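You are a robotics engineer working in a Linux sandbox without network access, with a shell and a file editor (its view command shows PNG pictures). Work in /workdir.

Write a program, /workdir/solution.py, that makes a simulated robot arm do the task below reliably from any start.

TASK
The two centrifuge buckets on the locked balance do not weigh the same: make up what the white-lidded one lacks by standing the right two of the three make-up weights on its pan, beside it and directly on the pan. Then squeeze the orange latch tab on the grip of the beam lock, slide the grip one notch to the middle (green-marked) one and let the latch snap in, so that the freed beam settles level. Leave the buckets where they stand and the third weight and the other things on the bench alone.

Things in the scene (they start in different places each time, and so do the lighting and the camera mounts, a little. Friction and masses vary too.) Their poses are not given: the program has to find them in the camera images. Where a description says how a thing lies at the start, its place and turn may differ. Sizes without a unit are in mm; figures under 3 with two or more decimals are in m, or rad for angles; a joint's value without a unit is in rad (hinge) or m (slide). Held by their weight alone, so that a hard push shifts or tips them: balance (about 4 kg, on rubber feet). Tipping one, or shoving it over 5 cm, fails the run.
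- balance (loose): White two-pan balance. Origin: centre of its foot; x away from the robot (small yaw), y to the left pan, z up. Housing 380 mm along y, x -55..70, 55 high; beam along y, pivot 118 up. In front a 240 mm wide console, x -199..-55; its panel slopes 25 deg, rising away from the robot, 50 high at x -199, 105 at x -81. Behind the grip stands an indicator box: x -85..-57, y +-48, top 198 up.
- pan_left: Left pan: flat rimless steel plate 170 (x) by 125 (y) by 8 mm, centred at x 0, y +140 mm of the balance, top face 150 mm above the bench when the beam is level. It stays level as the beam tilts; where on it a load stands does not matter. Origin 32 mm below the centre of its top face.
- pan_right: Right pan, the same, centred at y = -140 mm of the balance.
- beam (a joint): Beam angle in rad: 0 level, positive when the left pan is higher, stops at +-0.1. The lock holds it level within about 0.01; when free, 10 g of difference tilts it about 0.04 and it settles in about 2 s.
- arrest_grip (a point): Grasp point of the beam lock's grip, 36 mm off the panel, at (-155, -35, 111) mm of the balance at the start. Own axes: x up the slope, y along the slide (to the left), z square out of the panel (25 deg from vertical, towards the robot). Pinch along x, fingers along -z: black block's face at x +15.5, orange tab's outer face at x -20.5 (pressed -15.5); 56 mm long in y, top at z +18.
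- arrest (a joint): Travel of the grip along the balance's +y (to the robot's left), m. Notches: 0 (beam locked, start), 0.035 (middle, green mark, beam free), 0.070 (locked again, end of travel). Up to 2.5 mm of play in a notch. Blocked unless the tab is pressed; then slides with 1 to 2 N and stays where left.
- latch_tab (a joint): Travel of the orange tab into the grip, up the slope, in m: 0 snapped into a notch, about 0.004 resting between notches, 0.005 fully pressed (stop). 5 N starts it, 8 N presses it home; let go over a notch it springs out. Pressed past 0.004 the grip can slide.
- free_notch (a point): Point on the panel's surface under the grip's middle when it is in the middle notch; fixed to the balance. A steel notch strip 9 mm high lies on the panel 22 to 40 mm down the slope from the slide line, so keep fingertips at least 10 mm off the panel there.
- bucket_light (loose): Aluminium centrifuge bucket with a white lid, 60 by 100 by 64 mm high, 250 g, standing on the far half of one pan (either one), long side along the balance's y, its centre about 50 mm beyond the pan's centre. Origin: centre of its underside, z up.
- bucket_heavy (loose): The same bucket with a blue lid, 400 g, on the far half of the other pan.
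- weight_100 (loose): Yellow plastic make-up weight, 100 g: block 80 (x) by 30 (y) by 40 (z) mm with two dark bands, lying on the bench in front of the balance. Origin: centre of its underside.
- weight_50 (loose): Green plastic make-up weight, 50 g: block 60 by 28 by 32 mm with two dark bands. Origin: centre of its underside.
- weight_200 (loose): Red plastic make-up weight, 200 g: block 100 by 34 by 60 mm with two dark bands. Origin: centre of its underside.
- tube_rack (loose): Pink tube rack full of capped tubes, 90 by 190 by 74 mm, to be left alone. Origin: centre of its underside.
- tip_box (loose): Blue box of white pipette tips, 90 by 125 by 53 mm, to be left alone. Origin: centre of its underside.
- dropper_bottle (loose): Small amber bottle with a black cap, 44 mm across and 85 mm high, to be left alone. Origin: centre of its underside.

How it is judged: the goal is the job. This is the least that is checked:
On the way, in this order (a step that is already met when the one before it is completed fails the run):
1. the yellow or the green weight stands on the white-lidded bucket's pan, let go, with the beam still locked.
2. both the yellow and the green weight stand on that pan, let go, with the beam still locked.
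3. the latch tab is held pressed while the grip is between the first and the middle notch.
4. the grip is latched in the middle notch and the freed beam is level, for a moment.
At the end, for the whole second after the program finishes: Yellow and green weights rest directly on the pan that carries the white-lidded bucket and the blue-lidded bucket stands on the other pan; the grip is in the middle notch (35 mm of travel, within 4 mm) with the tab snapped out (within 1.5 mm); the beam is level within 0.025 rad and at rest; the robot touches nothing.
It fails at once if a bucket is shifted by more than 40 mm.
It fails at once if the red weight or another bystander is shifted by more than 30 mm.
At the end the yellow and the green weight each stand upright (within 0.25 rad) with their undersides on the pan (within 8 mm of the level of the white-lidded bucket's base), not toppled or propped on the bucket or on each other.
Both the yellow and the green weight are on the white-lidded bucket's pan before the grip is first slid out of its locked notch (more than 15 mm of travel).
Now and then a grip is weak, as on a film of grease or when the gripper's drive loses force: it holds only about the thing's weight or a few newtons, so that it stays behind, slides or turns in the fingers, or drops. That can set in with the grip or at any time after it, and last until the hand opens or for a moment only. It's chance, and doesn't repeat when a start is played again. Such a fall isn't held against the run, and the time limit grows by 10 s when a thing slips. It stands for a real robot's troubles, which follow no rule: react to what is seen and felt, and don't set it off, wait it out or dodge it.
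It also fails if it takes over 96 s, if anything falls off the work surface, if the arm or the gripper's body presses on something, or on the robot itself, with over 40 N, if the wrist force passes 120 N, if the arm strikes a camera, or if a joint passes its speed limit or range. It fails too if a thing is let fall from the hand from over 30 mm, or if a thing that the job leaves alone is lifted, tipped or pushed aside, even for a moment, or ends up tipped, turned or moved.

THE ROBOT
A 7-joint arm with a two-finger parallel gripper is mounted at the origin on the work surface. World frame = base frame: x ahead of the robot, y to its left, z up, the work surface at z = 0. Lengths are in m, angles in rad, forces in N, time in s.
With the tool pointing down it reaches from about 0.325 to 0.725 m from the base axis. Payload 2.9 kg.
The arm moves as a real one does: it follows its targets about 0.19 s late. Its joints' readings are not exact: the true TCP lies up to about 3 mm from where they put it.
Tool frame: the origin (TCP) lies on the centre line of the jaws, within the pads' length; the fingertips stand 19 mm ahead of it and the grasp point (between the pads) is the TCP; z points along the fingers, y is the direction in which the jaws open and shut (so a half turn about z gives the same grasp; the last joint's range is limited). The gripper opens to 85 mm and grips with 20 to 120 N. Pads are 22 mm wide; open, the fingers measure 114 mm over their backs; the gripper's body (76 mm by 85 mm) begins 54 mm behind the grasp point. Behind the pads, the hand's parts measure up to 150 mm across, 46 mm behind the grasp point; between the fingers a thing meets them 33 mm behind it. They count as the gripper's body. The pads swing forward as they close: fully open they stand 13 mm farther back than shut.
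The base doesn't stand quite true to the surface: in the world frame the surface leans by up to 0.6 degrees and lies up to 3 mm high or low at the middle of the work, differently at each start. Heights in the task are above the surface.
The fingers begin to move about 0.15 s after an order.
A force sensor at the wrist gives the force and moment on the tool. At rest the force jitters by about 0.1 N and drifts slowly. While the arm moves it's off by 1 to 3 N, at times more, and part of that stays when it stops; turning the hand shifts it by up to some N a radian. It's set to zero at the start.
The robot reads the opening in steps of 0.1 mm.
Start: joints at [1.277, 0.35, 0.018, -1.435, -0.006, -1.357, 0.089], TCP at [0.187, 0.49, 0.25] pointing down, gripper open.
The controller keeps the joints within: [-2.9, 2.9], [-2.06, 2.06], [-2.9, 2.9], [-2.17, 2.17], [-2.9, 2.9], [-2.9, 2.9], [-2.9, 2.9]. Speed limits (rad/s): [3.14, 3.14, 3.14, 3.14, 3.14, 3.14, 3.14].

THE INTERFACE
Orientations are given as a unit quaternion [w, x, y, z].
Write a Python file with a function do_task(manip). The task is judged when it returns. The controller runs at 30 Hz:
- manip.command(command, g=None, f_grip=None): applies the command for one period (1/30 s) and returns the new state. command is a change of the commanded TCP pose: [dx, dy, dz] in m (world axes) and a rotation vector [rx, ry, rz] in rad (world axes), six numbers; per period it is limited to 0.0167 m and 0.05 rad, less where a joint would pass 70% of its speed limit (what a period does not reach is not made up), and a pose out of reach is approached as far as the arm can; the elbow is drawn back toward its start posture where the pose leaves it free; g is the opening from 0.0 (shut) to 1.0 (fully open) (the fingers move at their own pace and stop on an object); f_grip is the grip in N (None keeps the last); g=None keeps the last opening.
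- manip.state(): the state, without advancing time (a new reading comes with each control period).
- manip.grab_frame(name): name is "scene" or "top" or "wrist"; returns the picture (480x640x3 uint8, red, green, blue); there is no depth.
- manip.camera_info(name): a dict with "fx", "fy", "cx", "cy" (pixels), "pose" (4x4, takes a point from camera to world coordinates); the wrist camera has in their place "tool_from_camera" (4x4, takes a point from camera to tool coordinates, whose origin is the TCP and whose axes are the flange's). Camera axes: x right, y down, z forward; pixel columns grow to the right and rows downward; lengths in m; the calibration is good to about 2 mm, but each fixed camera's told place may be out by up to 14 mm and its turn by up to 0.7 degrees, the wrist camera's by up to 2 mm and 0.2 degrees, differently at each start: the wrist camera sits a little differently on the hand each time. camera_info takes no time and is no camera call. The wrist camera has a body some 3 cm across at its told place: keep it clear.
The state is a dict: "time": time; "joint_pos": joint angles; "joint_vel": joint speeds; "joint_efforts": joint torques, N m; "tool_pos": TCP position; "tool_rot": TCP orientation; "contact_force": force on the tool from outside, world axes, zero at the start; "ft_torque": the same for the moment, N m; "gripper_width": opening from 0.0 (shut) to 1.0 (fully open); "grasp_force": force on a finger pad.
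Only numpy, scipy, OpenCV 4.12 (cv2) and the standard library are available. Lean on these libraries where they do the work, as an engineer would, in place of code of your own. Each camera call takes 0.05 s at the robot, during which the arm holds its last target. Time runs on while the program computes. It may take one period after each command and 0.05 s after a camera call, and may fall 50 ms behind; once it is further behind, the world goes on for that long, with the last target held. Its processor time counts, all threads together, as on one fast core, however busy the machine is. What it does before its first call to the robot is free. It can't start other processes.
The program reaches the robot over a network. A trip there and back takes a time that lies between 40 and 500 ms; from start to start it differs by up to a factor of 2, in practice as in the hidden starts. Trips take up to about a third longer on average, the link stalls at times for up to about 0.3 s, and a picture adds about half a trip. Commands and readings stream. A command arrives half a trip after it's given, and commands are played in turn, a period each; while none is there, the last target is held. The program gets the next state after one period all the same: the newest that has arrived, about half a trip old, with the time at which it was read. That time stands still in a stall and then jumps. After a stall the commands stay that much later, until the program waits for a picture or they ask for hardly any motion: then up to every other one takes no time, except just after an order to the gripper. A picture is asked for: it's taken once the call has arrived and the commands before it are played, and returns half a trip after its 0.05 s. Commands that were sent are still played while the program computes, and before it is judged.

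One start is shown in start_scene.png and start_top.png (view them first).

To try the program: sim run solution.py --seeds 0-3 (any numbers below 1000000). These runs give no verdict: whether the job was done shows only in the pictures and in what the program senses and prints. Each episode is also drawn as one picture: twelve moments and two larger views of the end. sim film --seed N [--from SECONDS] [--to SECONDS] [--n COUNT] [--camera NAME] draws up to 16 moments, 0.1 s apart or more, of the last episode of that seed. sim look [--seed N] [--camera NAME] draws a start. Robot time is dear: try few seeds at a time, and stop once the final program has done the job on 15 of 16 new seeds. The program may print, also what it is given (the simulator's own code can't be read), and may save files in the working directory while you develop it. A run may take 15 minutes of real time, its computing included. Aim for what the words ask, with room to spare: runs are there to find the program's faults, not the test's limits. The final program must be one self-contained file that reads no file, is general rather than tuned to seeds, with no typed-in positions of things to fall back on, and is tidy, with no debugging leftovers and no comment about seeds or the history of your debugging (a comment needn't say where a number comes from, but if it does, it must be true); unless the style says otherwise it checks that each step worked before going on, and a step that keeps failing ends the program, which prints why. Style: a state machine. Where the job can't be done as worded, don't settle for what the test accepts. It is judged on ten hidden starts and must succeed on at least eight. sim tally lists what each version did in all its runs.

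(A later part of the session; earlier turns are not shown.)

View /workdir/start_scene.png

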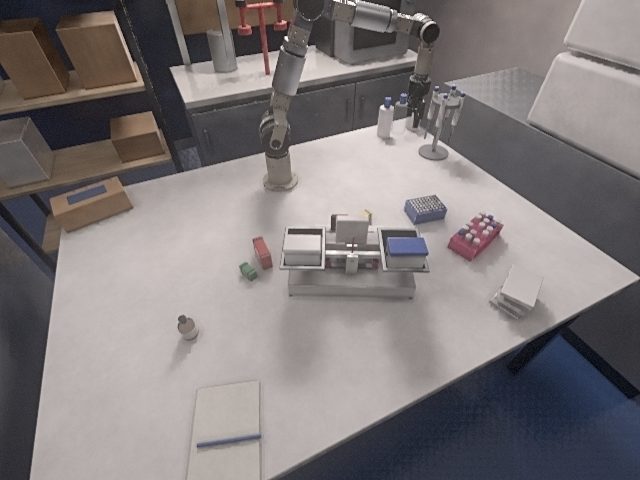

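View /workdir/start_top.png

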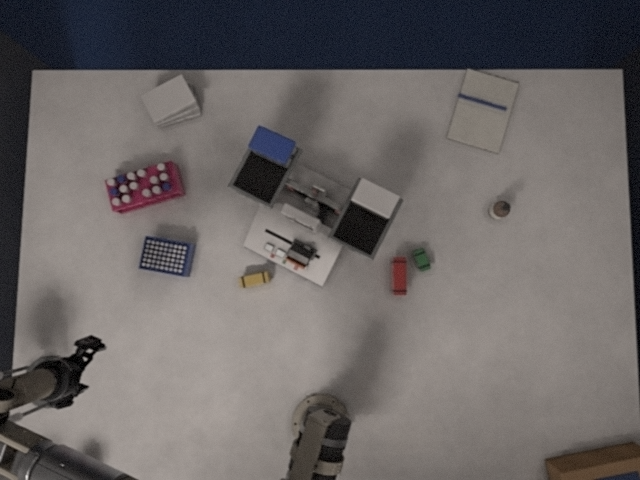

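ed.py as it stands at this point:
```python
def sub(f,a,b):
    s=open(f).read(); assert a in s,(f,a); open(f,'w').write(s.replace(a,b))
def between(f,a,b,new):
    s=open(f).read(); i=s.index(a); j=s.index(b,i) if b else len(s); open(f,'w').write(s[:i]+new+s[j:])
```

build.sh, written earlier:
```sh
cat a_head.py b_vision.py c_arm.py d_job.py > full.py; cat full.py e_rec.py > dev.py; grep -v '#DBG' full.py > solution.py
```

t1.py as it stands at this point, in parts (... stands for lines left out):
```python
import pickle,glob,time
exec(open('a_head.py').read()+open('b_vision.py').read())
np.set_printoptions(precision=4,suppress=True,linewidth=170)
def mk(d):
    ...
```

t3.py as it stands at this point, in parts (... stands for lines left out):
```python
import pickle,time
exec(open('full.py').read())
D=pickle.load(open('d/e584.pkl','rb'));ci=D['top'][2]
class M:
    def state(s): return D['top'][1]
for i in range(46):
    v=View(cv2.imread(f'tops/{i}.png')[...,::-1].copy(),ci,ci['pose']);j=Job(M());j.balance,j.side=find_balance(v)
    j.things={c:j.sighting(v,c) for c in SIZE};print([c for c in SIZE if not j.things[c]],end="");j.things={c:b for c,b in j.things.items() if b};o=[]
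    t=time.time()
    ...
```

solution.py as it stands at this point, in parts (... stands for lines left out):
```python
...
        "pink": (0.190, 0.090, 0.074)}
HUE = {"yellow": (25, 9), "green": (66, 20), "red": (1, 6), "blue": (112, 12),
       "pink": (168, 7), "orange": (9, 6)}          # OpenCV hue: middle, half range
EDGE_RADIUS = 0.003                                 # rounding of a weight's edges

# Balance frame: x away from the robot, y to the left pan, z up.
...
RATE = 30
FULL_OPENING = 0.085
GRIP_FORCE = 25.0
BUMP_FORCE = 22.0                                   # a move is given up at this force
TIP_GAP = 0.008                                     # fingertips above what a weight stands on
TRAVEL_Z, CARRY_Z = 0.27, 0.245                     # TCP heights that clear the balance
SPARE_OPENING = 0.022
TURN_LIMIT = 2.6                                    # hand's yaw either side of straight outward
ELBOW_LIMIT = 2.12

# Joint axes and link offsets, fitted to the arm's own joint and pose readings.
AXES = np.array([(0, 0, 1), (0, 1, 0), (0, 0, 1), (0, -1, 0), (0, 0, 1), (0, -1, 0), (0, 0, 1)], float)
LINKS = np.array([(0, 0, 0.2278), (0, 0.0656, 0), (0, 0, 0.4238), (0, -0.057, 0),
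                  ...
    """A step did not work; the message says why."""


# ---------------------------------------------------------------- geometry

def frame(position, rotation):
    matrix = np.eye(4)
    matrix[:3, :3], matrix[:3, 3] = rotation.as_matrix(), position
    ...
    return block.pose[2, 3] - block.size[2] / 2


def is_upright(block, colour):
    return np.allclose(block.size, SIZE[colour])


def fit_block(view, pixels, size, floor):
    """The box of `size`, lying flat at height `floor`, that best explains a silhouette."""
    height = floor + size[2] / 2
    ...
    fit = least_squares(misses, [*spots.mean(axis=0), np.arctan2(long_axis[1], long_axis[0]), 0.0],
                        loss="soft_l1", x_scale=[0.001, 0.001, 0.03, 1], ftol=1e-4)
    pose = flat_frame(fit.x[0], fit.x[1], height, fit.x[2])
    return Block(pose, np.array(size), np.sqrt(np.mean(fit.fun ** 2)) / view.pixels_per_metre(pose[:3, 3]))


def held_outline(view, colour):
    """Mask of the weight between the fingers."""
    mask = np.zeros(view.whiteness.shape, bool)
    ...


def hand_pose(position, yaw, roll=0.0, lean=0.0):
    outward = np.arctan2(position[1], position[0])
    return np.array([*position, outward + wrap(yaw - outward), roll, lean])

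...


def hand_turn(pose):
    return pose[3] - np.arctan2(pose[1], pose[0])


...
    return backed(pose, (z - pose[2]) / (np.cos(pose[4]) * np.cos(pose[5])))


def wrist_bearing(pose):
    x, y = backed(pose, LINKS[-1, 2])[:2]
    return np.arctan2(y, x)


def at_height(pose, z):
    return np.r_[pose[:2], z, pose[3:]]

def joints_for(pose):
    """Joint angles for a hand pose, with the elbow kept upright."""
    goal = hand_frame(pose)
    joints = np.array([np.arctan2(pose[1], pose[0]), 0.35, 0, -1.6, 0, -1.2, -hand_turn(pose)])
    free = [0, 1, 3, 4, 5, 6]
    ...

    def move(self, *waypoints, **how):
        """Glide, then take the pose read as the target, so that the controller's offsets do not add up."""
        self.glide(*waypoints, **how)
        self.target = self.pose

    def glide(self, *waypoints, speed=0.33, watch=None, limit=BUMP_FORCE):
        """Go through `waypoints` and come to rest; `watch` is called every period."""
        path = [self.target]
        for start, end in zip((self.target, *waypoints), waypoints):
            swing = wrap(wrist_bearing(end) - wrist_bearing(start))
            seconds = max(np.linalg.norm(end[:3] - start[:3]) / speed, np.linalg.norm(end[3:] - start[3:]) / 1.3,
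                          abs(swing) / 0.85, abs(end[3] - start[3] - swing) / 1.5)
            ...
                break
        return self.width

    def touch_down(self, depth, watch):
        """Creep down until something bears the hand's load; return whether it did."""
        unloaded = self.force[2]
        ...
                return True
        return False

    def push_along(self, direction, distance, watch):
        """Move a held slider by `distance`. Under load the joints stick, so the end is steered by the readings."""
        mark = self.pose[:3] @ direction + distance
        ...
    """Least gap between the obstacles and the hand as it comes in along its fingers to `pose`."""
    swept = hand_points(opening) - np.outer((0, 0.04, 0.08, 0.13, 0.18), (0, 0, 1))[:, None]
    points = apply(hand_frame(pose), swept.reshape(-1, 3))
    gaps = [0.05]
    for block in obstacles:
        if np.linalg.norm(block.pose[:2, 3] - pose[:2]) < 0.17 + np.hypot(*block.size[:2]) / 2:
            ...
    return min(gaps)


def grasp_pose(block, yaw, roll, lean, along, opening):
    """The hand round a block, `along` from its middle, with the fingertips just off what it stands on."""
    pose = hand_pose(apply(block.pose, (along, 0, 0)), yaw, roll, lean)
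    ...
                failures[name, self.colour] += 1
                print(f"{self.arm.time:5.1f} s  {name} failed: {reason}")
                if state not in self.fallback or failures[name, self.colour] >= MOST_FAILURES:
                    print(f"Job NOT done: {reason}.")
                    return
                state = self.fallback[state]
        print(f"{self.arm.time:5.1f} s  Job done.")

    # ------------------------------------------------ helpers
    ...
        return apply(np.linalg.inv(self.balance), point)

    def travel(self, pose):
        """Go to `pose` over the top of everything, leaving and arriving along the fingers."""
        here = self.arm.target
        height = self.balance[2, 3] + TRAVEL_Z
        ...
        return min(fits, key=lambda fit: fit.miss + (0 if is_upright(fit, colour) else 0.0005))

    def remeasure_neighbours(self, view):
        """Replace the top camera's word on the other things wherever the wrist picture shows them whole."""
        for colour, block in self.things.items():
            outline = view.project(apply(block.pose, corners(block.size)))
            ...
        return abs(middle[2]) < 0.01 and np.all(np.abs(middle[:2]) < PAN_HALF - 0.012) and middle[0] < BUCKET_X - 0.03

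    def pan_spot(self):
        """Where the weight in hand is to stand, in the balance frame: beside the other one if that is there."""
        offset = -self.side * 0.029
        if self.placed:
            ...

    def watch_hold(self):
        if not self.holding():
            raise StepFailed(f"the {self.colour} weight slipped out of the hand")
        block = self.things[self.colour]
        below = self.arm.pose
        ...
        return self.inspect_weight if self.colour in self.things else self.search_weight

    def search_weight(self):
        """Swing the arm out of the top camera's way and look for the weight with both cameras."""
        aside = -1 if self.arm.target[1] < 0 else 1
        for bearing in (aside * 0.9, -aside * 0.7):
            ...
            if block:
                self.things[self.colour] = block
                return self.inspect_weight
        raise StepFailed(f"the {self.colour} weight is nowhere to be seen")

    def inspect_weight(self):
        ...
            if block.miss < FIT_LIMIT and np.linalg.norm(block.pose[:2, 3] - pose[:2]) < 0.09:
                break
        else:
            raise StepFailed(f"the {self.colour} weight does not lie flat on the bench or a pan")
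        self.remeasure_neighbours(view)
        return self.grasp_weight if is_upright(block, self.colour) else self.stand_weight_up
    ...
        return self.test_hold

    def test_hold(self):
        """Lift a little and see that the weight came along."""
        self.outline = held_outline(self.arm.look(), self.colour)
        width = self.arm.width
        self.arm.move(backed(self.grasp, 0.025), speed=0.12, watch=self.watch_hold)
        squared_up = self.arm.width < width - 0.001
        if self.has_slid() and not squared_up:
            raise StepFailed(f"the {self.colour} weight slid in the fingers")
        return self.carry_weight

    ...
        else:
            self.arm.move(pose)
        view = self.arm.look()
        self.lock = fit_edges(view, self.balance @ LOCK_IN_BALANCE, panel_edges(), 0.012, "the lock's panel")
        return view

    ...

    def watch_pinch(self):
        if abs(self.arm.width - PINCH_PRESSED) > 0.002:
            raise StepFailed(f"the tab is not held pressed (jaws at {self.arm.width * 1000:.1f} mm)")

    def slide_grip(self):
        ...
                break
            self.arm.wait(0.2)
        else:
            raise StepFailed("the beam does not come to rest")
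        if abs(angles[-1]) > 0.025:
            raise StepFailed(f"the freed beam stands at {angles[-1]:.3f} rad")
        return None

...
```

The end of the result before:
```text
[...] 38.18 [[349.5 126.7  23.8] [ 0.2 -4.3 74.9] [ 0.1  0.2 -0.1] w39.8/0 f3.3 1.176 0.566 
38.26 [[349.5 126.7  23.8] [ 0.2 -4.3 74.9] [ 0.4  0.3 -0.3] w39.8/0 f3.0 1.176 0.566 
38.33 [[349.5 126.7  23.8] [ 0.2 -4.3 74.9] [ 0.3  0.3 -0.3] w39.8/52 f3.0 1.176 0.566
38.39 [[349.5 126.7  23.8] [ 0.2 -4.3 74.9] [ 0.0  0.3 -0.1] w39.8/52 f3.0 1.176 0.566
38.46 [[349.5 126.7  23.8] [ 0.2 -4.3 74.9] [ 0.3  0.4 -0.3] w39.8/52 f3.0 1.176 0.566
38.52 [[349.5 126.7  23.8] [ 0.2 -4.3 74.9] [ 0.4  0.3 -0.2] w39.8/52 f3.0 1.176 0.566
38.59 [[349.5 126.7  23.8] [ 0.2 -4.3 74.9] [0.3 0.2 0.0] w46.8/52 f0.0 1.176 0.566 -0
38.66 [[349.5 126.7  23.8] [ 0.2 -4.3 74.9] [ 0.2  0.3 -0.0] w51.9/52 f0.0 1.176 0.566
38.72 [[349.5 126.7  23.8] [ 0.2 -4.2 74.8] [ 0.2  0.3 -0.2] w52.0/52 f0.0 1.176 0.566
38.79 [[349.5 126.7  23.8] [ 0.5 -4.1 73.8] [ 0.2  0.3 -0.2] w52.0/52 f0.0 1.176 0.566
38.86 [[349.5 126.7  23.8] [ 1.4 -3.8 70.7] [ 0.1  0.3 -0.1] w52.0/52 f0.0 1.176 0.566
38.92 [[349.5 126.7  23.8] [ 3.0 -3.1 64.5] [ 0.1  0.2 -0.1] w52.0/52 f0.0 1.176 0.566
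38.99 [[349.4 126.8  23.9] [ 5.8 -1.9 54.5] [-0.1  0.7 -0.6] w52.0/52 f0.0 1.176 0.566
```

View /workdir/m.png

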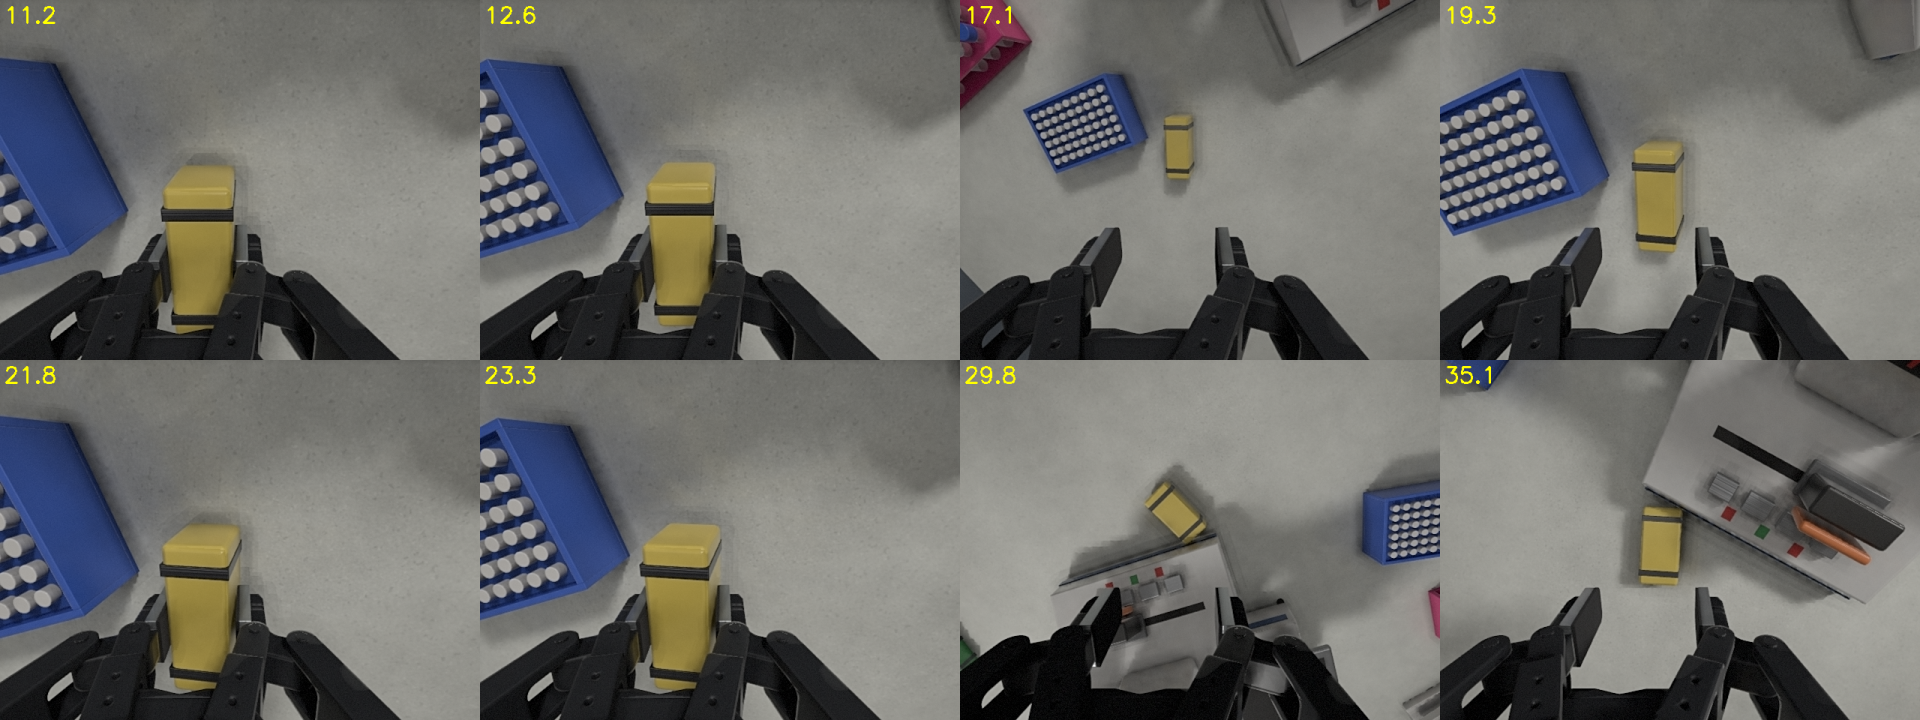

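```bash
cd /workdir; cat > d_job.py <<'E'

# ---------------------------------------------------------------- the job

WEIGHTS = ("yellow", "green")
MOST_FAILURES = 4                                   # of one step, for one weight
FIT_LIMIT = 0.0025                                  # worst misfit of an outline that is believed
AMPLE_ROOM = 0.012

# Ways to grasp a weight, plainest first:
# (awkwardness counted as lost room, roll, lean, shift along the weight, spare opening).
GRASP_CHOICES = sorted(
    (0.025 * abs(roll) + 0.015 * abs(lean) + 0.4 * abs(along) + 0.2 * (SPARE_OPENING - spare), roll, lean, along, spare)
    for roll, lean, along, spare in itertools.product(
        (0, -0.15, 0.15, -0.28, 0.28, -0.4, 0.4), (0, -0.15, 0.15, -0.3, 0.3), (0, -0.01, 0.01), (SPARE_OPENING, 0.014))
    if not (roll and spare < SPARE_OPENING))

Grasp = namedtuple("Grasp", "cost pose opening room along")


class Job:
    """The state machine. A state is a method that returns the next state, or None when all is done.

    A state that raises StepFailed is followed by its entry in `fallback`.
    """

    def __init__(self, manip):
        self.arm = Arm(manip)
        self.balance = None         # balance frame in the world
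        self.side = None            # +1 if the white lid is on the left pan, else -1
        self.top_view = None        # first picture of the top camera
        self.top_error = None       # what that camera's told place lacks
        self.things = {}            # Block last seen, by name
        self.placed = []            # weights seen standing on the pan
        self.colour = None          # weight being dealt with
        self.grasp = None           # hand pose in which it was gripped
        self.hold = None            # its frame in the hand
        self.outline = None         # how it looked in the hand before the lift
        self.lock = None            # lock frame in the world
        self.grip_y = None          # the grip's place along the slide, in that frame
        self.tab_out = None         # the tab's reading in the first notch, where it is snapped out
        self.fallback = {
            self.survey: self.survey,
            self.measure_balance: self.measure_balance,
            self.search_weight: self.search_weight,
            self.inspect_weight: self.search_weight,
            self.grasp_weight: self.let_go,
            self.test_hold: self.put_back,
            self.put_back: self.let_go,
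            self.carry_weight: self.check_hand,
            self.set_down_weight: self.check_hand,
            self.inspect_lock: self.inspect_lock,
            self.pinch_grip: self.release_grip,
            self.slide_grip: self.release_grip,
            self.check_beam: self.check_beam,
        }

    def run(self):
        state, failures = self.survey, Counter()
        while state:
            step = f"{state.__name__} {self.colour or ''}".strip()
            print(f"{self.arm.time:5.1f} s  {step}")
            try:
                state = state()
            except (StepFailed, Hopeless) as reason:
                failures[step] += 1
                print(f"{self.arm.time:5.1f} s  {step} failed: {reason}")
                if isinstance(reason, Hopeless) or state not in self.fallback or failures[step] >= MOST_FAILURES:
                    print(f"Job NOT done: {reason}.")
                    return
                state = self.fallback[state]
        print(f"{self.arm.time:5.1f} s  Job done.")

    def at_balance(self, *point):
        return apply(self.balance, point)

    def in_balance(self, point):
        return apply(np.linalg.inv(self.balance), point)

    @property
    def bench_z(self):
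        return self.balance[2, 3]

    def travel(self, pose):
        """Go to `pose` over the top of everything, leaving and arriving along the fingers."""
        here, height = self.arm.target, self.bench_z + TRAVEL_Z
        if np.linalg.norm(backed_to(here, pose[2])[:2] - pose[:2]) < 0.012 and np.abs(pose - here)[3:].max() < 0.12:
            self.arm.move(pose, speed=0.25)
        else:
            self.arm.move(backed_to(here, max(here[2], height)), backed_to(pose, max(pose[2], height)), pose)

    # ------------------------------------------------ finding things

    def survey(self):
        self.top_view = self.arm.look("top")
        self.balance, self.side = find_balance(self.top_view)
        return self.measure_balance

    def measure_balance(self):
        """Measure the balance with the wrist camera, which also corrects the top camera's place."""
        rough = self.balance
        self.arm.move(hand_pose(self.at_balance(-0.09, 0, 0.35), yaw_of(rough)))
        self.balance = fit_edges(self.arm.look(), rough, mat_edges(), 0.03, "the pans")
        self.top_error = self.balance[:3, 3] - rough[:3, 3]
        self.top_view.pose[:3, 3] += self.top_error
        seen = {colour: find_block(self.top_view, colour, self.balance) for colour in SIZE}
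        self.things = {colour: block for colour, block in seen.items() if block}
        bottle = find_bottle(self.top_view, self.obstacles(), self.bench_z)
        if bottle:
            self.things["bottle"] = bottle
        return self.choose_weight

    def choose_weight(self):
        self.colour = next((colour for colour in WEIGHTS if colour not in self.placed), None)
        if not self.colour:
            return self.inspect_lock
        return self.inspect_weight if self.colour in self.things else self.search_weight

    def search_weight(self):
        """Swing the arm out of the top camera's way and look for the weight with both cameras."""
        aside = -1 if self.arm.target[1] < 0 else 1
        for bearing in (aside * 0.9, -aside * 0.7):
            self.travel(hand_pose((0.45 * np.cos(bearing), 0.45 * np.sin(bearing), 0.36), bearing))
            view = self.arm.look("top")
            view.pose[:3, 3] += self.top_error
            block = find_block(view, self.colour, self.balance) or find_block(self.arm.look(), self.colour, self.balance)
            if block:
                self.things[self.colour] = block
                return self.inspect_weight
        raise StepFailed(f"the {self.colour} weight is nowhere to be seen")

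    def inspect_weight(self):
        """Look at the weight from above: it either stands where it should or is to be fetched."""
        for attempt in range(3):
            if attempt or not self.is_above(self.things[self.colour]):
                grasp = self.plan_grasp()
                self.arm.opening = grasp.opening
                self.travel(backed_to(grasp.pose, self.bench_z + TRAVEL_Z))
            view = self.arm.look()
            block = self.things[self.colour] = measure_weight(view, self.colour, self.bench_z)
            print("   seen", self.in_balance(block.pose[:3, 3]).round(4), block.size, round(block.miss, 4))  #DBG
            if block.miss < FIT_LIMIT and self.is_above(block):
                break
        else:
            raise StepFailed(f"the {self.colour} weight does not lie flat on the bench or a pan")
        if self.stands_well(block):
            self.placed.append(self.colour)
            return self.choose_weight
        if block.size[2] > block.size[0]:
            raise Hopeless(f"the {self.colour} weight has fallen on its end")
        self.remeasure_neighbours(view)
        return self.grasp_weight

    def is_above(self, block):
        hand = self.arm.target
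        aimed_at = backed_to(hand, block.pose[2, 3])[:2]
        return hand[2] > self.bench_z + 0.235 and np.linalg.norm(aimed_at - block.pose[:2, 3]) < 0.05

    def stands_well(self, block):
        """Upright on the white-lidded bucket's pan and, if it is the first, leaving room for the second."""
        x, y, z = self.in_balance(apply(block.pose, (0, 0, -block.size[2] / 2))) - (0, self.side * PAN_Y, PAN_Z)
        on_pan = abs(z) < 0.01 and -0.07 < x < 0.005 and abs(y) < 0.052
        leaves_room = abs(y) > 0.016 and abs(wrap(yaw_of(block.pose) - yaw_of(self.balance), np.pi)) < 0.2
        return on_pan and np.allclose(block.size, SIZE[self.colour]) and (bool(self.placed) or leaves_room)

    def remeasure_neighbours(self, view):
        """Replace the top camera's word on the other things wherever the wrist picture shows them whole."""
        for colour in (set(self.things) & set(SIZE)) - {self.colour, *self.placed}:
            block = self.things[colour]
            outline = view.project(apply(block.pose, corners(block.size)))
            if outline.min() < 0 or np.any(outline.max(axis=0) > (640, 330)):
                continue
            for pixels in view.blobs(colour, 17)[:2]:
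                fit = fit_block(view, pixels, block.size, self.bench_z)
                if fit.miss < FIT_LIMIT and np.linalg.norm(fit.pose[:3, 3] - block.pose[:3, 3]) < 0.015:
                    self.things[colour] = fit

    # ------------------------------------------------ moving a weight

    def obstacles(self):
        return balance_blocks(self.balance) + [block for name, block in self.things.items() if name != self.colour]

    def plan_grasp(self):
        """The plainest grasp across the weight that has room and keeps the wrist away from the base."""
        block, obstacles = self.things[self.colour], self.obstacles()
        best = None
        for awkward, roll, lean, along, spare in GRASP_CHOICES:
            if best and best.cost < awkward - AMPLE_ROOM + 0.001:
                break
            opening = block.size[1] + spare
            for flip in (0, np.pi):
                pose = grasp_pose(block, yaw_of(block.pose) + flip, roll, lean, along, opening)
                if abs(hand_turn(pose)) > TURN_LIMIT:
                    continue
                room = clearance(pose, opening, obstacles)
                cramped = max(0.0, WRIST_NEAREST - np.linalg.norm(wrist_of(pose) - LINKS[0]))
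                turning = abs(pose[3] - self.arm.target[3]) + 0.7 * abs(pose[3] - yaw_of(self.balance))
                cost = awkward - min(room, AMPLE_ROOM) + 0.12 * cramped + 0.0004 * turning
                if not best or cost < best.cost:
                    best = Grasp(cost, pose, opening, room, along)
        return best

    def grasp_weight(self):
        arm, colour, plan = self.arm, self.colour, self.plan_grasp()
        print("   room", round(plan.room, 4), "turn", round(hand_turn(plan.pose), 2), plan.pose[4:], plan.along, plan.opening)  #DBG
        if plan.room < -0.004:
            raise StepFailed(f"there is no room for the hand around the {colour} weight")
        arm.opening = plan.opening
        self.travel(backed(plan.pose, 0.075))

        view, known = arm.look(), self.things[colour]
        block = self.things[colour] = fit_block(view, weight_pixels(view, colour), known.size, floor_of(known))
        print("   seen", self.in_balance(block.pose[:3, 3]).round(4), block.size, round(block.miss, 4))  #DBG
        turn = wrap(yaw_of(block.pose) - plan.pose[3], np.pi)
        pose = grasp_pose(block, plan.pose[3] + turn, *plan.pose[4:], plan.along, plan.opening)
        if block.miss > FIT_LIMIT or np.linalg.norm(pose[:3] - plan.pose[:3]) > 0.012 or abs(turn) > 0.15:
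            raise StepFailed(f"the {colour} weight looks different from close by")

        arm.move(backed(pose, 0.045), pose, speed=0.12, limit=10)
        self.grasp = arm.target
        width = arm.set_jaws(0)
        print("   width", round(width, 4), round(arm.state["grasp_force"], 1), arm.force.round(1))  #DBG
        if not self.holding():
            if abs(width - SIZE[colour][2]) < 0.0015:
                arm.set_jaws(plan.opening)
                raise Hopeless(f"the {colour} weight has fallen on its side, and its top and underside look alike")
            raise StepFailed(f"the jaws closed to {width * 1000:.1f} mm on the {colour} weight")
        upright = flat_frame(*block.pose[:2, 3], floor_of(block) + SIZE[colour][2] / 2, yaw_of(block.pose))
        self.things[colour] = Block(upright, np.array(SIZE[colour]), block.miss)
        self.hold = np.linalg.inv(arm.frame) @ upright
        return self.test_hold

    def holding(self):
        """Whether the jaws are shut on the upright weight; a rolled hand wedges it and so stays wider."""
        excess = self.arm.width - SIZE[self.colour][1]
        return self.arm.opening == 0 and -0.003 < excess < 0.0015 + 0.025 * abs(self.grasp[4])

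    def watch_hold(self):
        """Notice a fall, and keep note of where the weight would land."""
        if not self.holding():
            raise StepFailed(f"the {self.colour} weight slipped out of the hand")
        block, held = self.things[self.colour], self.arm.frame @ self.hold
        self.things[self.colour] = block._replace(pose=flat_frame(*held[:2, 3], block.pose[2, 3], yaw_of(held)))

    def watch_firm_hold(self):
        self.watch_hold()
        if self.arm.state["grasp_force"] < WEAK_GRIP:
            raise StepFailed(f"the grip on the {self.colour} weight is weak")

    def has_slid(self):
        now = held_outline(self.arm.look(), self.colour)
        print("   slid?", round((now ^ self.outline).sum() / (now | self.outline).sum(), 3), round(self.arm.state["grasp_force"], 1))  #DBG
        return (now ^ self.outline).sum() > 0.12 * (now | self.outline).sum()

    def test_hold(self):
        """Lift a little and see that the weight came along."""
        arm = self.arm
        self.outline, width = held_outline(arm.look(), self.colour), arm.width
        self.watch_firm_hold()
        arm.move(backed(self.grasp, 0.022), speed=0.12, watch=self.watch_firm_hold)
        squared_up = arm.width < width - 0.001
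        if self.has_slid() and not squared_up:
            raise StepFailed(f"the {self.colour} weight slid in the fingers")
        return self.carry_weight

    def put_back(self):
        """Stand a badly held weight back on its spot, to grip it afresh."""
        arm = self.arm
        arm.settle()
        if self.holding():
            arm.touch_down(arm.target[2] - self.grasp[2], speed=0.02)
        arm.set_jaws(SIZE[self.colour][1] + 0.016)
        return self.grasp_weight

    def let_go(self):
        if self.arm.opening == 0:
            self.arm.set_jaws(max(SIZE[self.colour][1], self.arm.width) + 0.016)
        self.arm.settle()
        self.arm.target = self.arm.pose
        return self.inspect_weight

    def check_hand(self):
        return self.carry_weight if self.holding() else self.let_go

    def pan_spot(self):
        """Where the weight in hand is to stand, in the balance frame: beside the other one if that is there."""
        offset = -self.side * 0.029
        if self.placed:
            other = self.in_balance(self.things[self.placed[0]].pose[:3, 3])[1] - self.side * PAN_Y
            offset = -np.sign(other) * np.clip(0.060 - abs(other), 0.029, 0.044)
        return np.array([-0.038, self.side * PAN_Y + offset, PAN_Z])

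    def carry_weight(self):
        """Lift and take the weight to its pan, round the front of the console rather than over the mechanism."""
        arm, lean = self.arm, self.grasp[5]
        start = backed_to(arm.target, self.bench_z + CARRY_Z)
        end = hand_pose(self.at_balance(*self.pan_spot()[:2], CARRY_Z - 0.02), yaw_of(self.balance), lean=lean)
        x, y, _ = self.in_balance(start[:3])
        route = [(-0.13, self.side * 0.165)]
        if y * self.side < 0.15 and (x < -0.12 or y * self.side < 0):
            route = [(-0.245, self.side * lane) for lane in (-0.15, 0.15) if lane > y * self.side] + route
        points = np.array([start[:3], *(self.at_balance(*point, CARRY_Z) for point in route)])
        gone = np.cumsum(np.linalg.norm(np.diff(points, axis=0), axis=1))
        yaws = start[3] + (end[3] - start[3]) * gone / gone[-1]
        waypoints = [np.r_[point, yaw, 0.0, lean] for point, yaw in zip(points[1:], yaws)]
        arm.move(start, *waypoints, end, speed=0.26, watch=self.watch_hold)
        return self.set_down_weight

    def set_down_weight(self):
        arm, size = self.arm, SIZE[self.colour]
        pose = hand_pose(self.at_balance(*self.pan_spot()), yaw_of(self.balance), lean=self.grasp[5])
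        underside = hand_rotation(pose).apply(apply(self.hold, corners(size)[::2]))
        pose = shifted(pose, -np.r_[underside.mean(axis=0)[:2], underside[:, 2].min()])
        margin = 0.024 if self.has_slid() else 0.006
        arm.move(shifted(pose, (0, 0, 0.035)), shifted(pose, (0, 0, margin)), speed=0.12, watch=self.watch_hold)
        if not arm.touch_down(margin + 0.02, watch=self.watch_hold):
            raise StepFailed("the pan was not felt under the weight")
        print("   touch", round(arm.pose[2] - pose[2], 4), arm.force.round(1))  #DBG
        arm.set_jaws(max(size[1] + 0.014, arm.width + 0.01))
        block = self.things[self.colour]
        self.things[self.colour] = block._replace(
            pose=flat_frame(*block.pose[:2, 3], self.bench_z + PAN_Z + size[2] / 2, yaw_of(block.pose)))
        arm.move(backed_to(arm.target, self.bench_z + TRAVEL_Z), speed=0.2)
        return self.inspect_weight

    # ------------------------------------------------ freeing the beam

    def inspect_lock(self):
        """Measure the grip against the notch marks: it is either latched at the green one or has to be slid."""
        arm = self.arm
        arm.opening = LOCK_OPENING
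        pose = hand_pose(self.at_balance(-0.195, -0.045, 0.235), yaw_of(self.balance) + np.pi / 2, roll=-0.22)
        if self.lock is None:
            self.travel(pose)
        else:
            arm.move(at_height(arm.target, max(arm.target[2], pose[2] - 0.03)), pose)
        view = arm.look()
        self.lock = fit_edges(view, self.balance @ LOCK_IN_BALANCE, panel_edges(), 0.012, "the lock's panel")
        self.grip_y, pressed = find_tab(view, self.lock)
        print("   lock", (np.linalg.inv(self.balance @ LOCK_IN_BALANCE) @ self.lock)[:3, 3].round(4), round(self.grip_y, 4), round(pressed, 4))  #DBG
        if self.tab_out is None:
            self.tab_out = pressed
        if abs(self.grip_y) < 0.004 and pressed - self.tab_out < 0.002:
            return self.check_beam
        return self.pinch_grip

    def pinch_poses(self, hand, lean, y):
        """The hand pinching the grip at `y`, and standing off from there; `hand` is the side its camera is on."""
        point = apply(self.lock, (0.002, y + hand * 0.016 * np.sin(lean), 0.003))
        pose = hand_pose(point, yaw_of(self.balance) + hand * np.pi / 2, -hand * SLOPE, lean)
        return pose, backed(pose, 0.06)

    def plan_pinch(self):
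        """Camera side and least lean about the jaws' axis that keep the elbow and last joint off their limits."""
        options = []
        for lean, hand in itertools.product((0.0, 0.2, 0.35, 0.5, 0.62), (1, -1)):
            joints = np.array([joints_for(pose) for y in (self.grip_y, 0) for pose in self.pinch_poses(hand, lean, y)])
            excess = max(np.abs(joints[:, 3]).max() - ELBOW_LIMIT, np.abs(joints[:, 6]).max() - TURN_LIMIT)
            options.append((excess, hand, lean))
            if excess < 0:
                break
        print("   pinch", np.round(min(options), 3))  #DBG
        return min(options)[1:]

    def pinch_grip(self):
        arm = self.arm
        pose, stand_off = self.pinch_poses(*self.plan_pinch(), self.grip_y)
        arm.move(shifted(stand_off, (0, 0, 0.04)), stand_off)
        arm.move(pose, speed=0.08, limit=12)
        if abs(arm.set_jaws(0) - PINCH_PRESSED) > 0.002:
            arm.set_jaws(LOCK_OPENING)
            arm.set_jaws(0)
        print("   pinch", round(arm.width, 4), arm.force.round(1), ((arm.pose - pose)[:3] @ self.lock[:3, :3]).round(4))  #DBG
        self.watch_pinch()
        return self.slide_grip

    def watch_pinch(self):
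        if abs(self.arm.width - PINCH_PRESSED) > 0.002:
            raise StepFailed(f"the tab is not held pressed (jaws at {self.arm.width * 1000:.1f} mm)")

    def slide_grip(self):
        start = self.arm.pose[:3]  #DBG
        if abs(self.grip_y) < 0.001:
            raise StepFailed("the tab does not snap out although the grip is at the green mark")
        self.arm.push_along(self.lock[:3, 1], -self.grip_y, self.watch_pinch)
        print("   slid", ((self.arm.pose[:3] - start) @ self.lock[:3, :3]).round(4), self.arm.force.round(1))  #DBG
        return self.release_grip

    def release_grip(self):
        arm = self.arm
        arm.step(arm.pose)
        arm.set_jaws(LOCK_OPENING)
        arm.move(backed(arm.target, 0.06), speed=0.2)
        return self.inspect_lock

    def check_beam(self):
        """Watch the pointer until it stands still, and see that it is at the middle."""
        balance, angles = self.lock @ np.linalg.inv(LOCK_IN_BALANCE), []
        for _ in range(8):
            angles.append(find_beam_angle(self.arm.look(), balance))
            if len(angles) >= 3 and np.ptp(angles[-3:]) < 0.006:
                break
            self.arm.wait(0.2)
        else:
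            raise StepFailed("the beam does not come to rest")
        if abs(angles[-1]) > 0.025:
            raise StepFailed(f"the freed beam stands at {angles[-1]:.3f} rad")
        print(f"{self.arm.time:5.1f} s  grip {self.grip_y * 1000:+.1f} mm from the green mark, beam at {angles[-1]:+.3f} rad")
        return None


def do_task(manip):
    Job(manip).run()
E
python3 - <<'E'
from ed import *
sub('a_head.py','''

# ---------------------------------------------------------------- geometry''','''

class Hopeless(Exception):
    """Something is wrong that trying again cannot mend."""


# ---------------------------------------------------------------- geometry''')
sub('a_head.py','ELBOW_LIMIT = 2.12\n','ELBOW_LIMIT = 2.12\nWRIST_NEAREST = 0.385                               # to the shoulder, with the elbow at that limit\n')
sub('a_head.py','SPARE_OPENING = 0.022\n','SPARE_OPENING = 0.022                               # beyond a weight\'s width\nLOCK_OPENING = 0.058\n')
sub('a_head.py','BUMP_FORCE =','WEAK_GRIP = 10.0                                    # pad force below which a grip is not trusted\nBUMP_FORCE =')
sub('a_head.py','EDGE_RADIUS =','BOTTLE_SIZE = (0.050, 0.050, 0.085)                 # box round the bottle, with a margin\nEDGE_RADIUS =')
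between('b_vision.py','def is_upright','def fit_block','''def gap_to(block, points):
    """Distance of points from a block, negative inside it."""
    beyond = np.abs((points - block.pose[:3, 3]) @ block.pose[:3, :3]) - block.size / 2
    return np.linalg.norm(np.maximum(beyond, 0), axis=-1) + np.minimum(beyond.max(axis=-1), 0)


''')
sub('b_vision.py','def held_outline','''def within_work(point):
    return point[0] > 0.1 and 0.25 < np.hypot(*point[:2]) < 0.85


def find_block(view, colour, balance):
    """The thing of `colour` on the bench as seen from afar, or None."""
    size = SIZE[colour]
    for pixels in view.blobs(colour, 5):
        x, y, _ = view.on_plane(pixels, LID_Z, balance).T
        pixels = pixels[(np.abs(x - BUCKET_X) > 0.045) | (np.abs(np.abs(y) - PAN_Y) > 0.062)]  # not a lid's
        if len(pixels) > 20:
            middle, area = area_on_plane(view, pixels, size[2] / 2)
            if 0.25 < area / (size[0] * size[1]) < 3 and within_work(middle):
                return fit_block(view, pixels, size, balance[2, 3])
    return None


def find_bottle(view, others, bench_z):
    """The bottle, as the darkest small spot that belongs to none of the blocks `others`; or None."""
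    value = view.hsv[..., 2]
    shade = value / np.maximum(cv2.medianBlur(value, 41), 1)
    dark = cv2.morphologyEx((shade < 0.66).astype(np.uint8), cv2.MORPH_OPEN, np.ones((4, 4), np.uint8))
    for pixels in sorted(patches(dark), key=lambda p: np.percentile(shade[p[:, 1], p[:, 0]], 10)):
        middle, area = area_on_plane(view, pixels, bench_z + 0.075)
        ray = np.array([view.on_plane(pixels.mean(axis=0), z) for z in np.linspace(0.01, LID_Z, 12)])
        if 0.0002 < area < 0.0025 and within_work(middle) and middle[0] > 0.35:
            if min(gap_to(block, ray).min() for block in others) > 0.02:
                return Block(flat_frame(*middle[:2], bench_z + BOTTLE_SIZE[2] / 2, 0), np.array(BOTTLE_SIZE), 0)
    return None


def weight_pixels(view, colour):
    blobs = view.blobs(colour, 17)
    if not blobs or area_on_plane(view, blobs[0], 0.02)[1] < 0.0005:
        raise StepFailed(f"the {colour} weight is not in the wrist picture")
    return blobs[0]


def measure_weight(view, colour, bench_z):
    """A weight seen from above: on the bench or a pan, and on which face. Upright wins a close call."""
    pixels, (length, width, height) = weight_pixels(view, colour), SIZE[colour]
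    ways = (((length, width, height), 0.0), ((length, height, width), 0.0003), ((height, width, length), 0.0006))
    fits = [(fit_block(view, pixels, size, bench_z + floor), doubt) for floor in (0.0, PAN_Z) for size, doubt in ways]
    return min(fits, key=lambda fit: fit[0].miss + fit[1])[0]


def held_outline''')
sub('b_vision.py',"np.sqrt(np.mean(fit.fun ** 2)) / view.pixels_per_metre(pose[:3, 3]))","np.sqrt(np.mean(fit.fun ** 2)) / abs(view.pixels_per_metre(pose[:3, 3])))")
between('c_arm.py','    gaps = [0.05]','def grasp_pose','''    near = [block for block in obstacles
            if np.linalg.norm(block.pose[:2, 3] - pose[:2]) < 0.17 + np.hypot(*block.size[:2]) / 2]
    return min((gap_to(block, points).min() for block in near), default=np.inf)


''')
between('c_arm.py','def wrist_bearing','def at_height','''def wrist_of(pose):
    return backed(pose, LINKS[-1, 2])[:3]


def bearing_of(point):
    return np.arctan2(point[1], point[0])


''')
sub('c_arm.py','wrist_bearing(end) - wrist_bearing(start)','bearing_of(wrist_of(end)) - bearing_of(wrist_of(start))')
sub('c_arm.py','np.arctan2(position[1], position[0])','bearing_of(position)')
sub('c_arm.py','np.arctan2(pose[1], pose[0])','bearing_of(pose)')
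between('c_arm.py','    def touch_down','    def push_along','''    def touch_down(self, depth, speed=0.014, watch=None):
        """Creep down until something bears the hand's load; return whether it did."""
        forces = [self.force[2]] * 2
        for pose in np.linspace(self.target, shifted(self.target, (0, 0, -depth)), int(abs(depth) / speed * RATE)):
            self.step(pose)
            if watch:
                watch()
            forces.append(self.force[2])
            if min(forces[-2:]) - np.median(forces) > 2.5:
                self.step(at_height(self.target, self.pose[2] + 0.001))
                return True
        return False

''')
sub('c_arm.py','''        self.glide(*waypoints, **how)
        self.target = self.pose
''','''        self.glide(*waypoints, **how)
        self.target = self.pose
        if np.linalg.norm((self.target - waypoints[-1])[:3]) > 0.008:
            self.glide(waypoints[-1], **how)
            self.target = self.pose
''')
E
sh build.sh; cat > t3.py <<'E'
import pickle,time
exec(open('solution.py').read())
D=pickle.load(open('d/e584.pkl','rb'));ci=D['top'][2]
class M:
    def state(s): return D['top'][1]
O=[]
for i in range(46):
    im=cv2.imread(f'tops/{i}.png');v=View(im[...,::-1].copy(),ci,ci['pose']);j=Job(M());j.balance,j.side=find_balance(v)
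    j.things={c:find_block(v,c,j.balance) for c in SIZE};j.things={c:b for c,b in j.things.items() if b};o=[]
    b=find_bottle(v,j.obstacles(),0)
    if b: j.things['bottle']=b
    t=time.time()
    for c in WEIGHTS:
        j.colour=c;g=j.plan_grasp();o.append((c[0],round(min(g.room,.1)*1000),g.pose[4:].tolist(),g.along))
    print(i,set([*SIZE,'bottle'])-set(j.things) or '',o,round(time.time()-t,2))
    for k,b in j.things.items(): cv2.polylines(im,[cv2.convexHull(v.project(apply(b.pose,corners(b.size))).round().astype(np.int32))],True,(0,255,255))
    O.append(cv2.resize(im[90:370,50:570],None,fx=.62,fy=.62,interpolation=cv2.INTER_AREA))
O+=[O[0]*0]*2
cv2.imwrite('m.png',np.vstack([np.hstack(O[i:i+6]) for i in range(0,48,6)]))
E
python3 t3.py
```

View /workdir/m.png

```text
0  [('y', 18, [0.0, 0.0], 0), ('g', 13, [0.28, 0.0], 0)] 0.12
1  [('y', 63, [0.0, 0.0], 0), ('g', 15, [0.0, 0.0], 0)] 0.01
2  [('y', 49, [0.0, 0.0], 0), ('g', 63, [0.0, 0.0], 0)] 0.01
3  [('y', 41, [0.0, 0.0], 0), ('g', 50, [0.0, 0.0], 0)] 0.01
4  [('y', 10, [0.4, 0.0], 0), ('g', 1, [0.0, 0.0], 0)] 0.3
5  [('y', 58, [0.0, 0.0], 0), ('g', 75, [0.0, 0.0], 0)] 0.01
6  [('y', 59, [0.0, 0.0], 0), ('g', 28, [0.0, 0.0], 0)] 0.01
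7  [('y', 42, [0.0, 0.0], 0), ('g', 45, [0.0, 0.0], 0)] 0.01
8  [('y', 86, [0.0, 0.0], 0), ('g', 29, [0.0, 0.0], 0)] 0.01
9  [('y', 12, [0.0, 0.0], 0), ('g', 47, [0.0, 0.0], 0)] 0.01
10  [('y', 57, [0.0, 0.0], 0), ('g', 12, [0.0, 0.0], 0)] 0.01
11  [('y', 20, [0.0, 0.0], 0), ('g', 90, [0.0, 0.0], 0)] 0.01
12 {'pink'} [('y', 26, [0.0, 0.0], 0), ('g', 60, [0.0, 0.0], 0)] 0.01
13 {'pink'} [('y', 84, [0.0, 0.0], 0), ('g', 85, [0.0, 0.0], 0)] 0.01
14  [('y', 10, [-0.15, 0.15], 0), ('g', 53, [0.0, 0.0], 0)] 0.06
15  [('y', 24, [0.0, 0.0], 0), ('g', 13, [0.15, 0.0], 0)] 0.02
16  [('y', 90, [0.0, 0.0], 0), ('g', 33, [0.0, 0.0], 0)] 0.01
17  [('y', 13, [0.0, 0.0], 0), ('g', 10, [0.0, 0.0], 0)] 0.01
18  [('y', 4, [-0.4, 0.0], 0), ('g', 86, [0.0, 0.0], 0)] 0.46
19  [('y', 18, [0.0, 0.0], 0), ('g', 25, [0.0, 0.0], 0)] 0.01
20  [('y', 26, [0.0, 0.0], 0), ('g', 27, [0.0, 0.0], 0)] 0.01
21  [('y', 15, [0.0, 0.0], 0), ('g', 55, [0.0, 0.0], 0)] 0.01
22  [('y', 33, [0.0, 0.0], 0), ('g', 24, [0.0, 0.0], 0)] 0.01
23  [('y', 44, [0.0, 0.0], 0), ('g', 12, [0.0, -0.15], 0)] 0.02
24  [('y', 11, [0.0, 0.0], 0), ('g', 25, [0.0, 0.0], 0)] 0.01
25  [('y', 16, [0.0, 0.0], 0), ('g', 15, [0.0, 0.0], 0)] 0.01
26  [('y', 21, [0.0, 0.0], 0), ('g', 23, [0.0, 0.0], 0)] 0.01
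27  [('y', 36, [0.0, 0.0], 0), ('g', 12, [0.0, -0.15], 0)] 0.01
28  [('y', 50, [0.0, 0.0], 0), ('g', 100, [0.0, 0.0], 0)] 0.01
29  [('y', 42, [0.0, 0.0], 0), ('g', 11, [0.0, 0.0], 0)] 0.0
30 {'blue'} [('y', 41, [0.0, 0.0], 0), ('g', 60, [0.0, 0.0], 0)] 0.0
31  [('y', 50, [0.0, 0.0], 0), ('g', 14, [0.15, 0.0], 0)] 0.01
32  [('y', 32, [0.0, 0.0], 0), ('g', 28, [0.0, 0.0], 0)] 0.01
33  [('y', 14, [0.0, 0.0], 0), ('g', 35, [0.0, 0.0], 0)] 0.01
34  [('y', 15, [0.15, 0.0], 0), ('g', 19, [-0.28, 0.0], 0)] 0.07
35  [('y', 18, [0.0, 0.0], 0), ('g', 42, [0.0, 0.0], 0)] 0.01
36  [('y', 62, [0.0, 0.0], 0), ('g', 12, [0.0, 0.0], 0)] 0.01
37  [('y', 69, [0.0, 0.0], 0), ('g', 27, [0.0, 0.0], 0)] 0.01
38  [('y', 44, [0.0, 0.0], 0), ('g', 37, [0.0, 0.0], 0)] 0.01
39  [('y', 68, [0.0, 0.0], 0), ('g', 89, [0.0, 0.0], 0)] 0.0
40 {'pink'} [('y', 52, [0.0, 0.0], 0), ('g', 49, [0.0, 0.0], 0)] 0.01
41  [('y', 21, [0.0, 0.0], 0), ('g', 28, [0.0, 0.0], 0)] 0.01
42  [('y', 41, [0.0, 0.0], 0), ('g', 21, [0.0, 0.0], 0)] 0.01
43  [('y', 14, [-0.15, 0.0], 0), ('g', 65, [0.0, 0.0], 0)] 0.02
44  [('y', 17, [0.0, 0.0], 0), ('g', 46, [0.0, 0.0], 0)] 0.0
45  [('y', 20, [0.0, 0.0], 0), ('g', 36, [0.0, 0.0], 0)] 0.01
```

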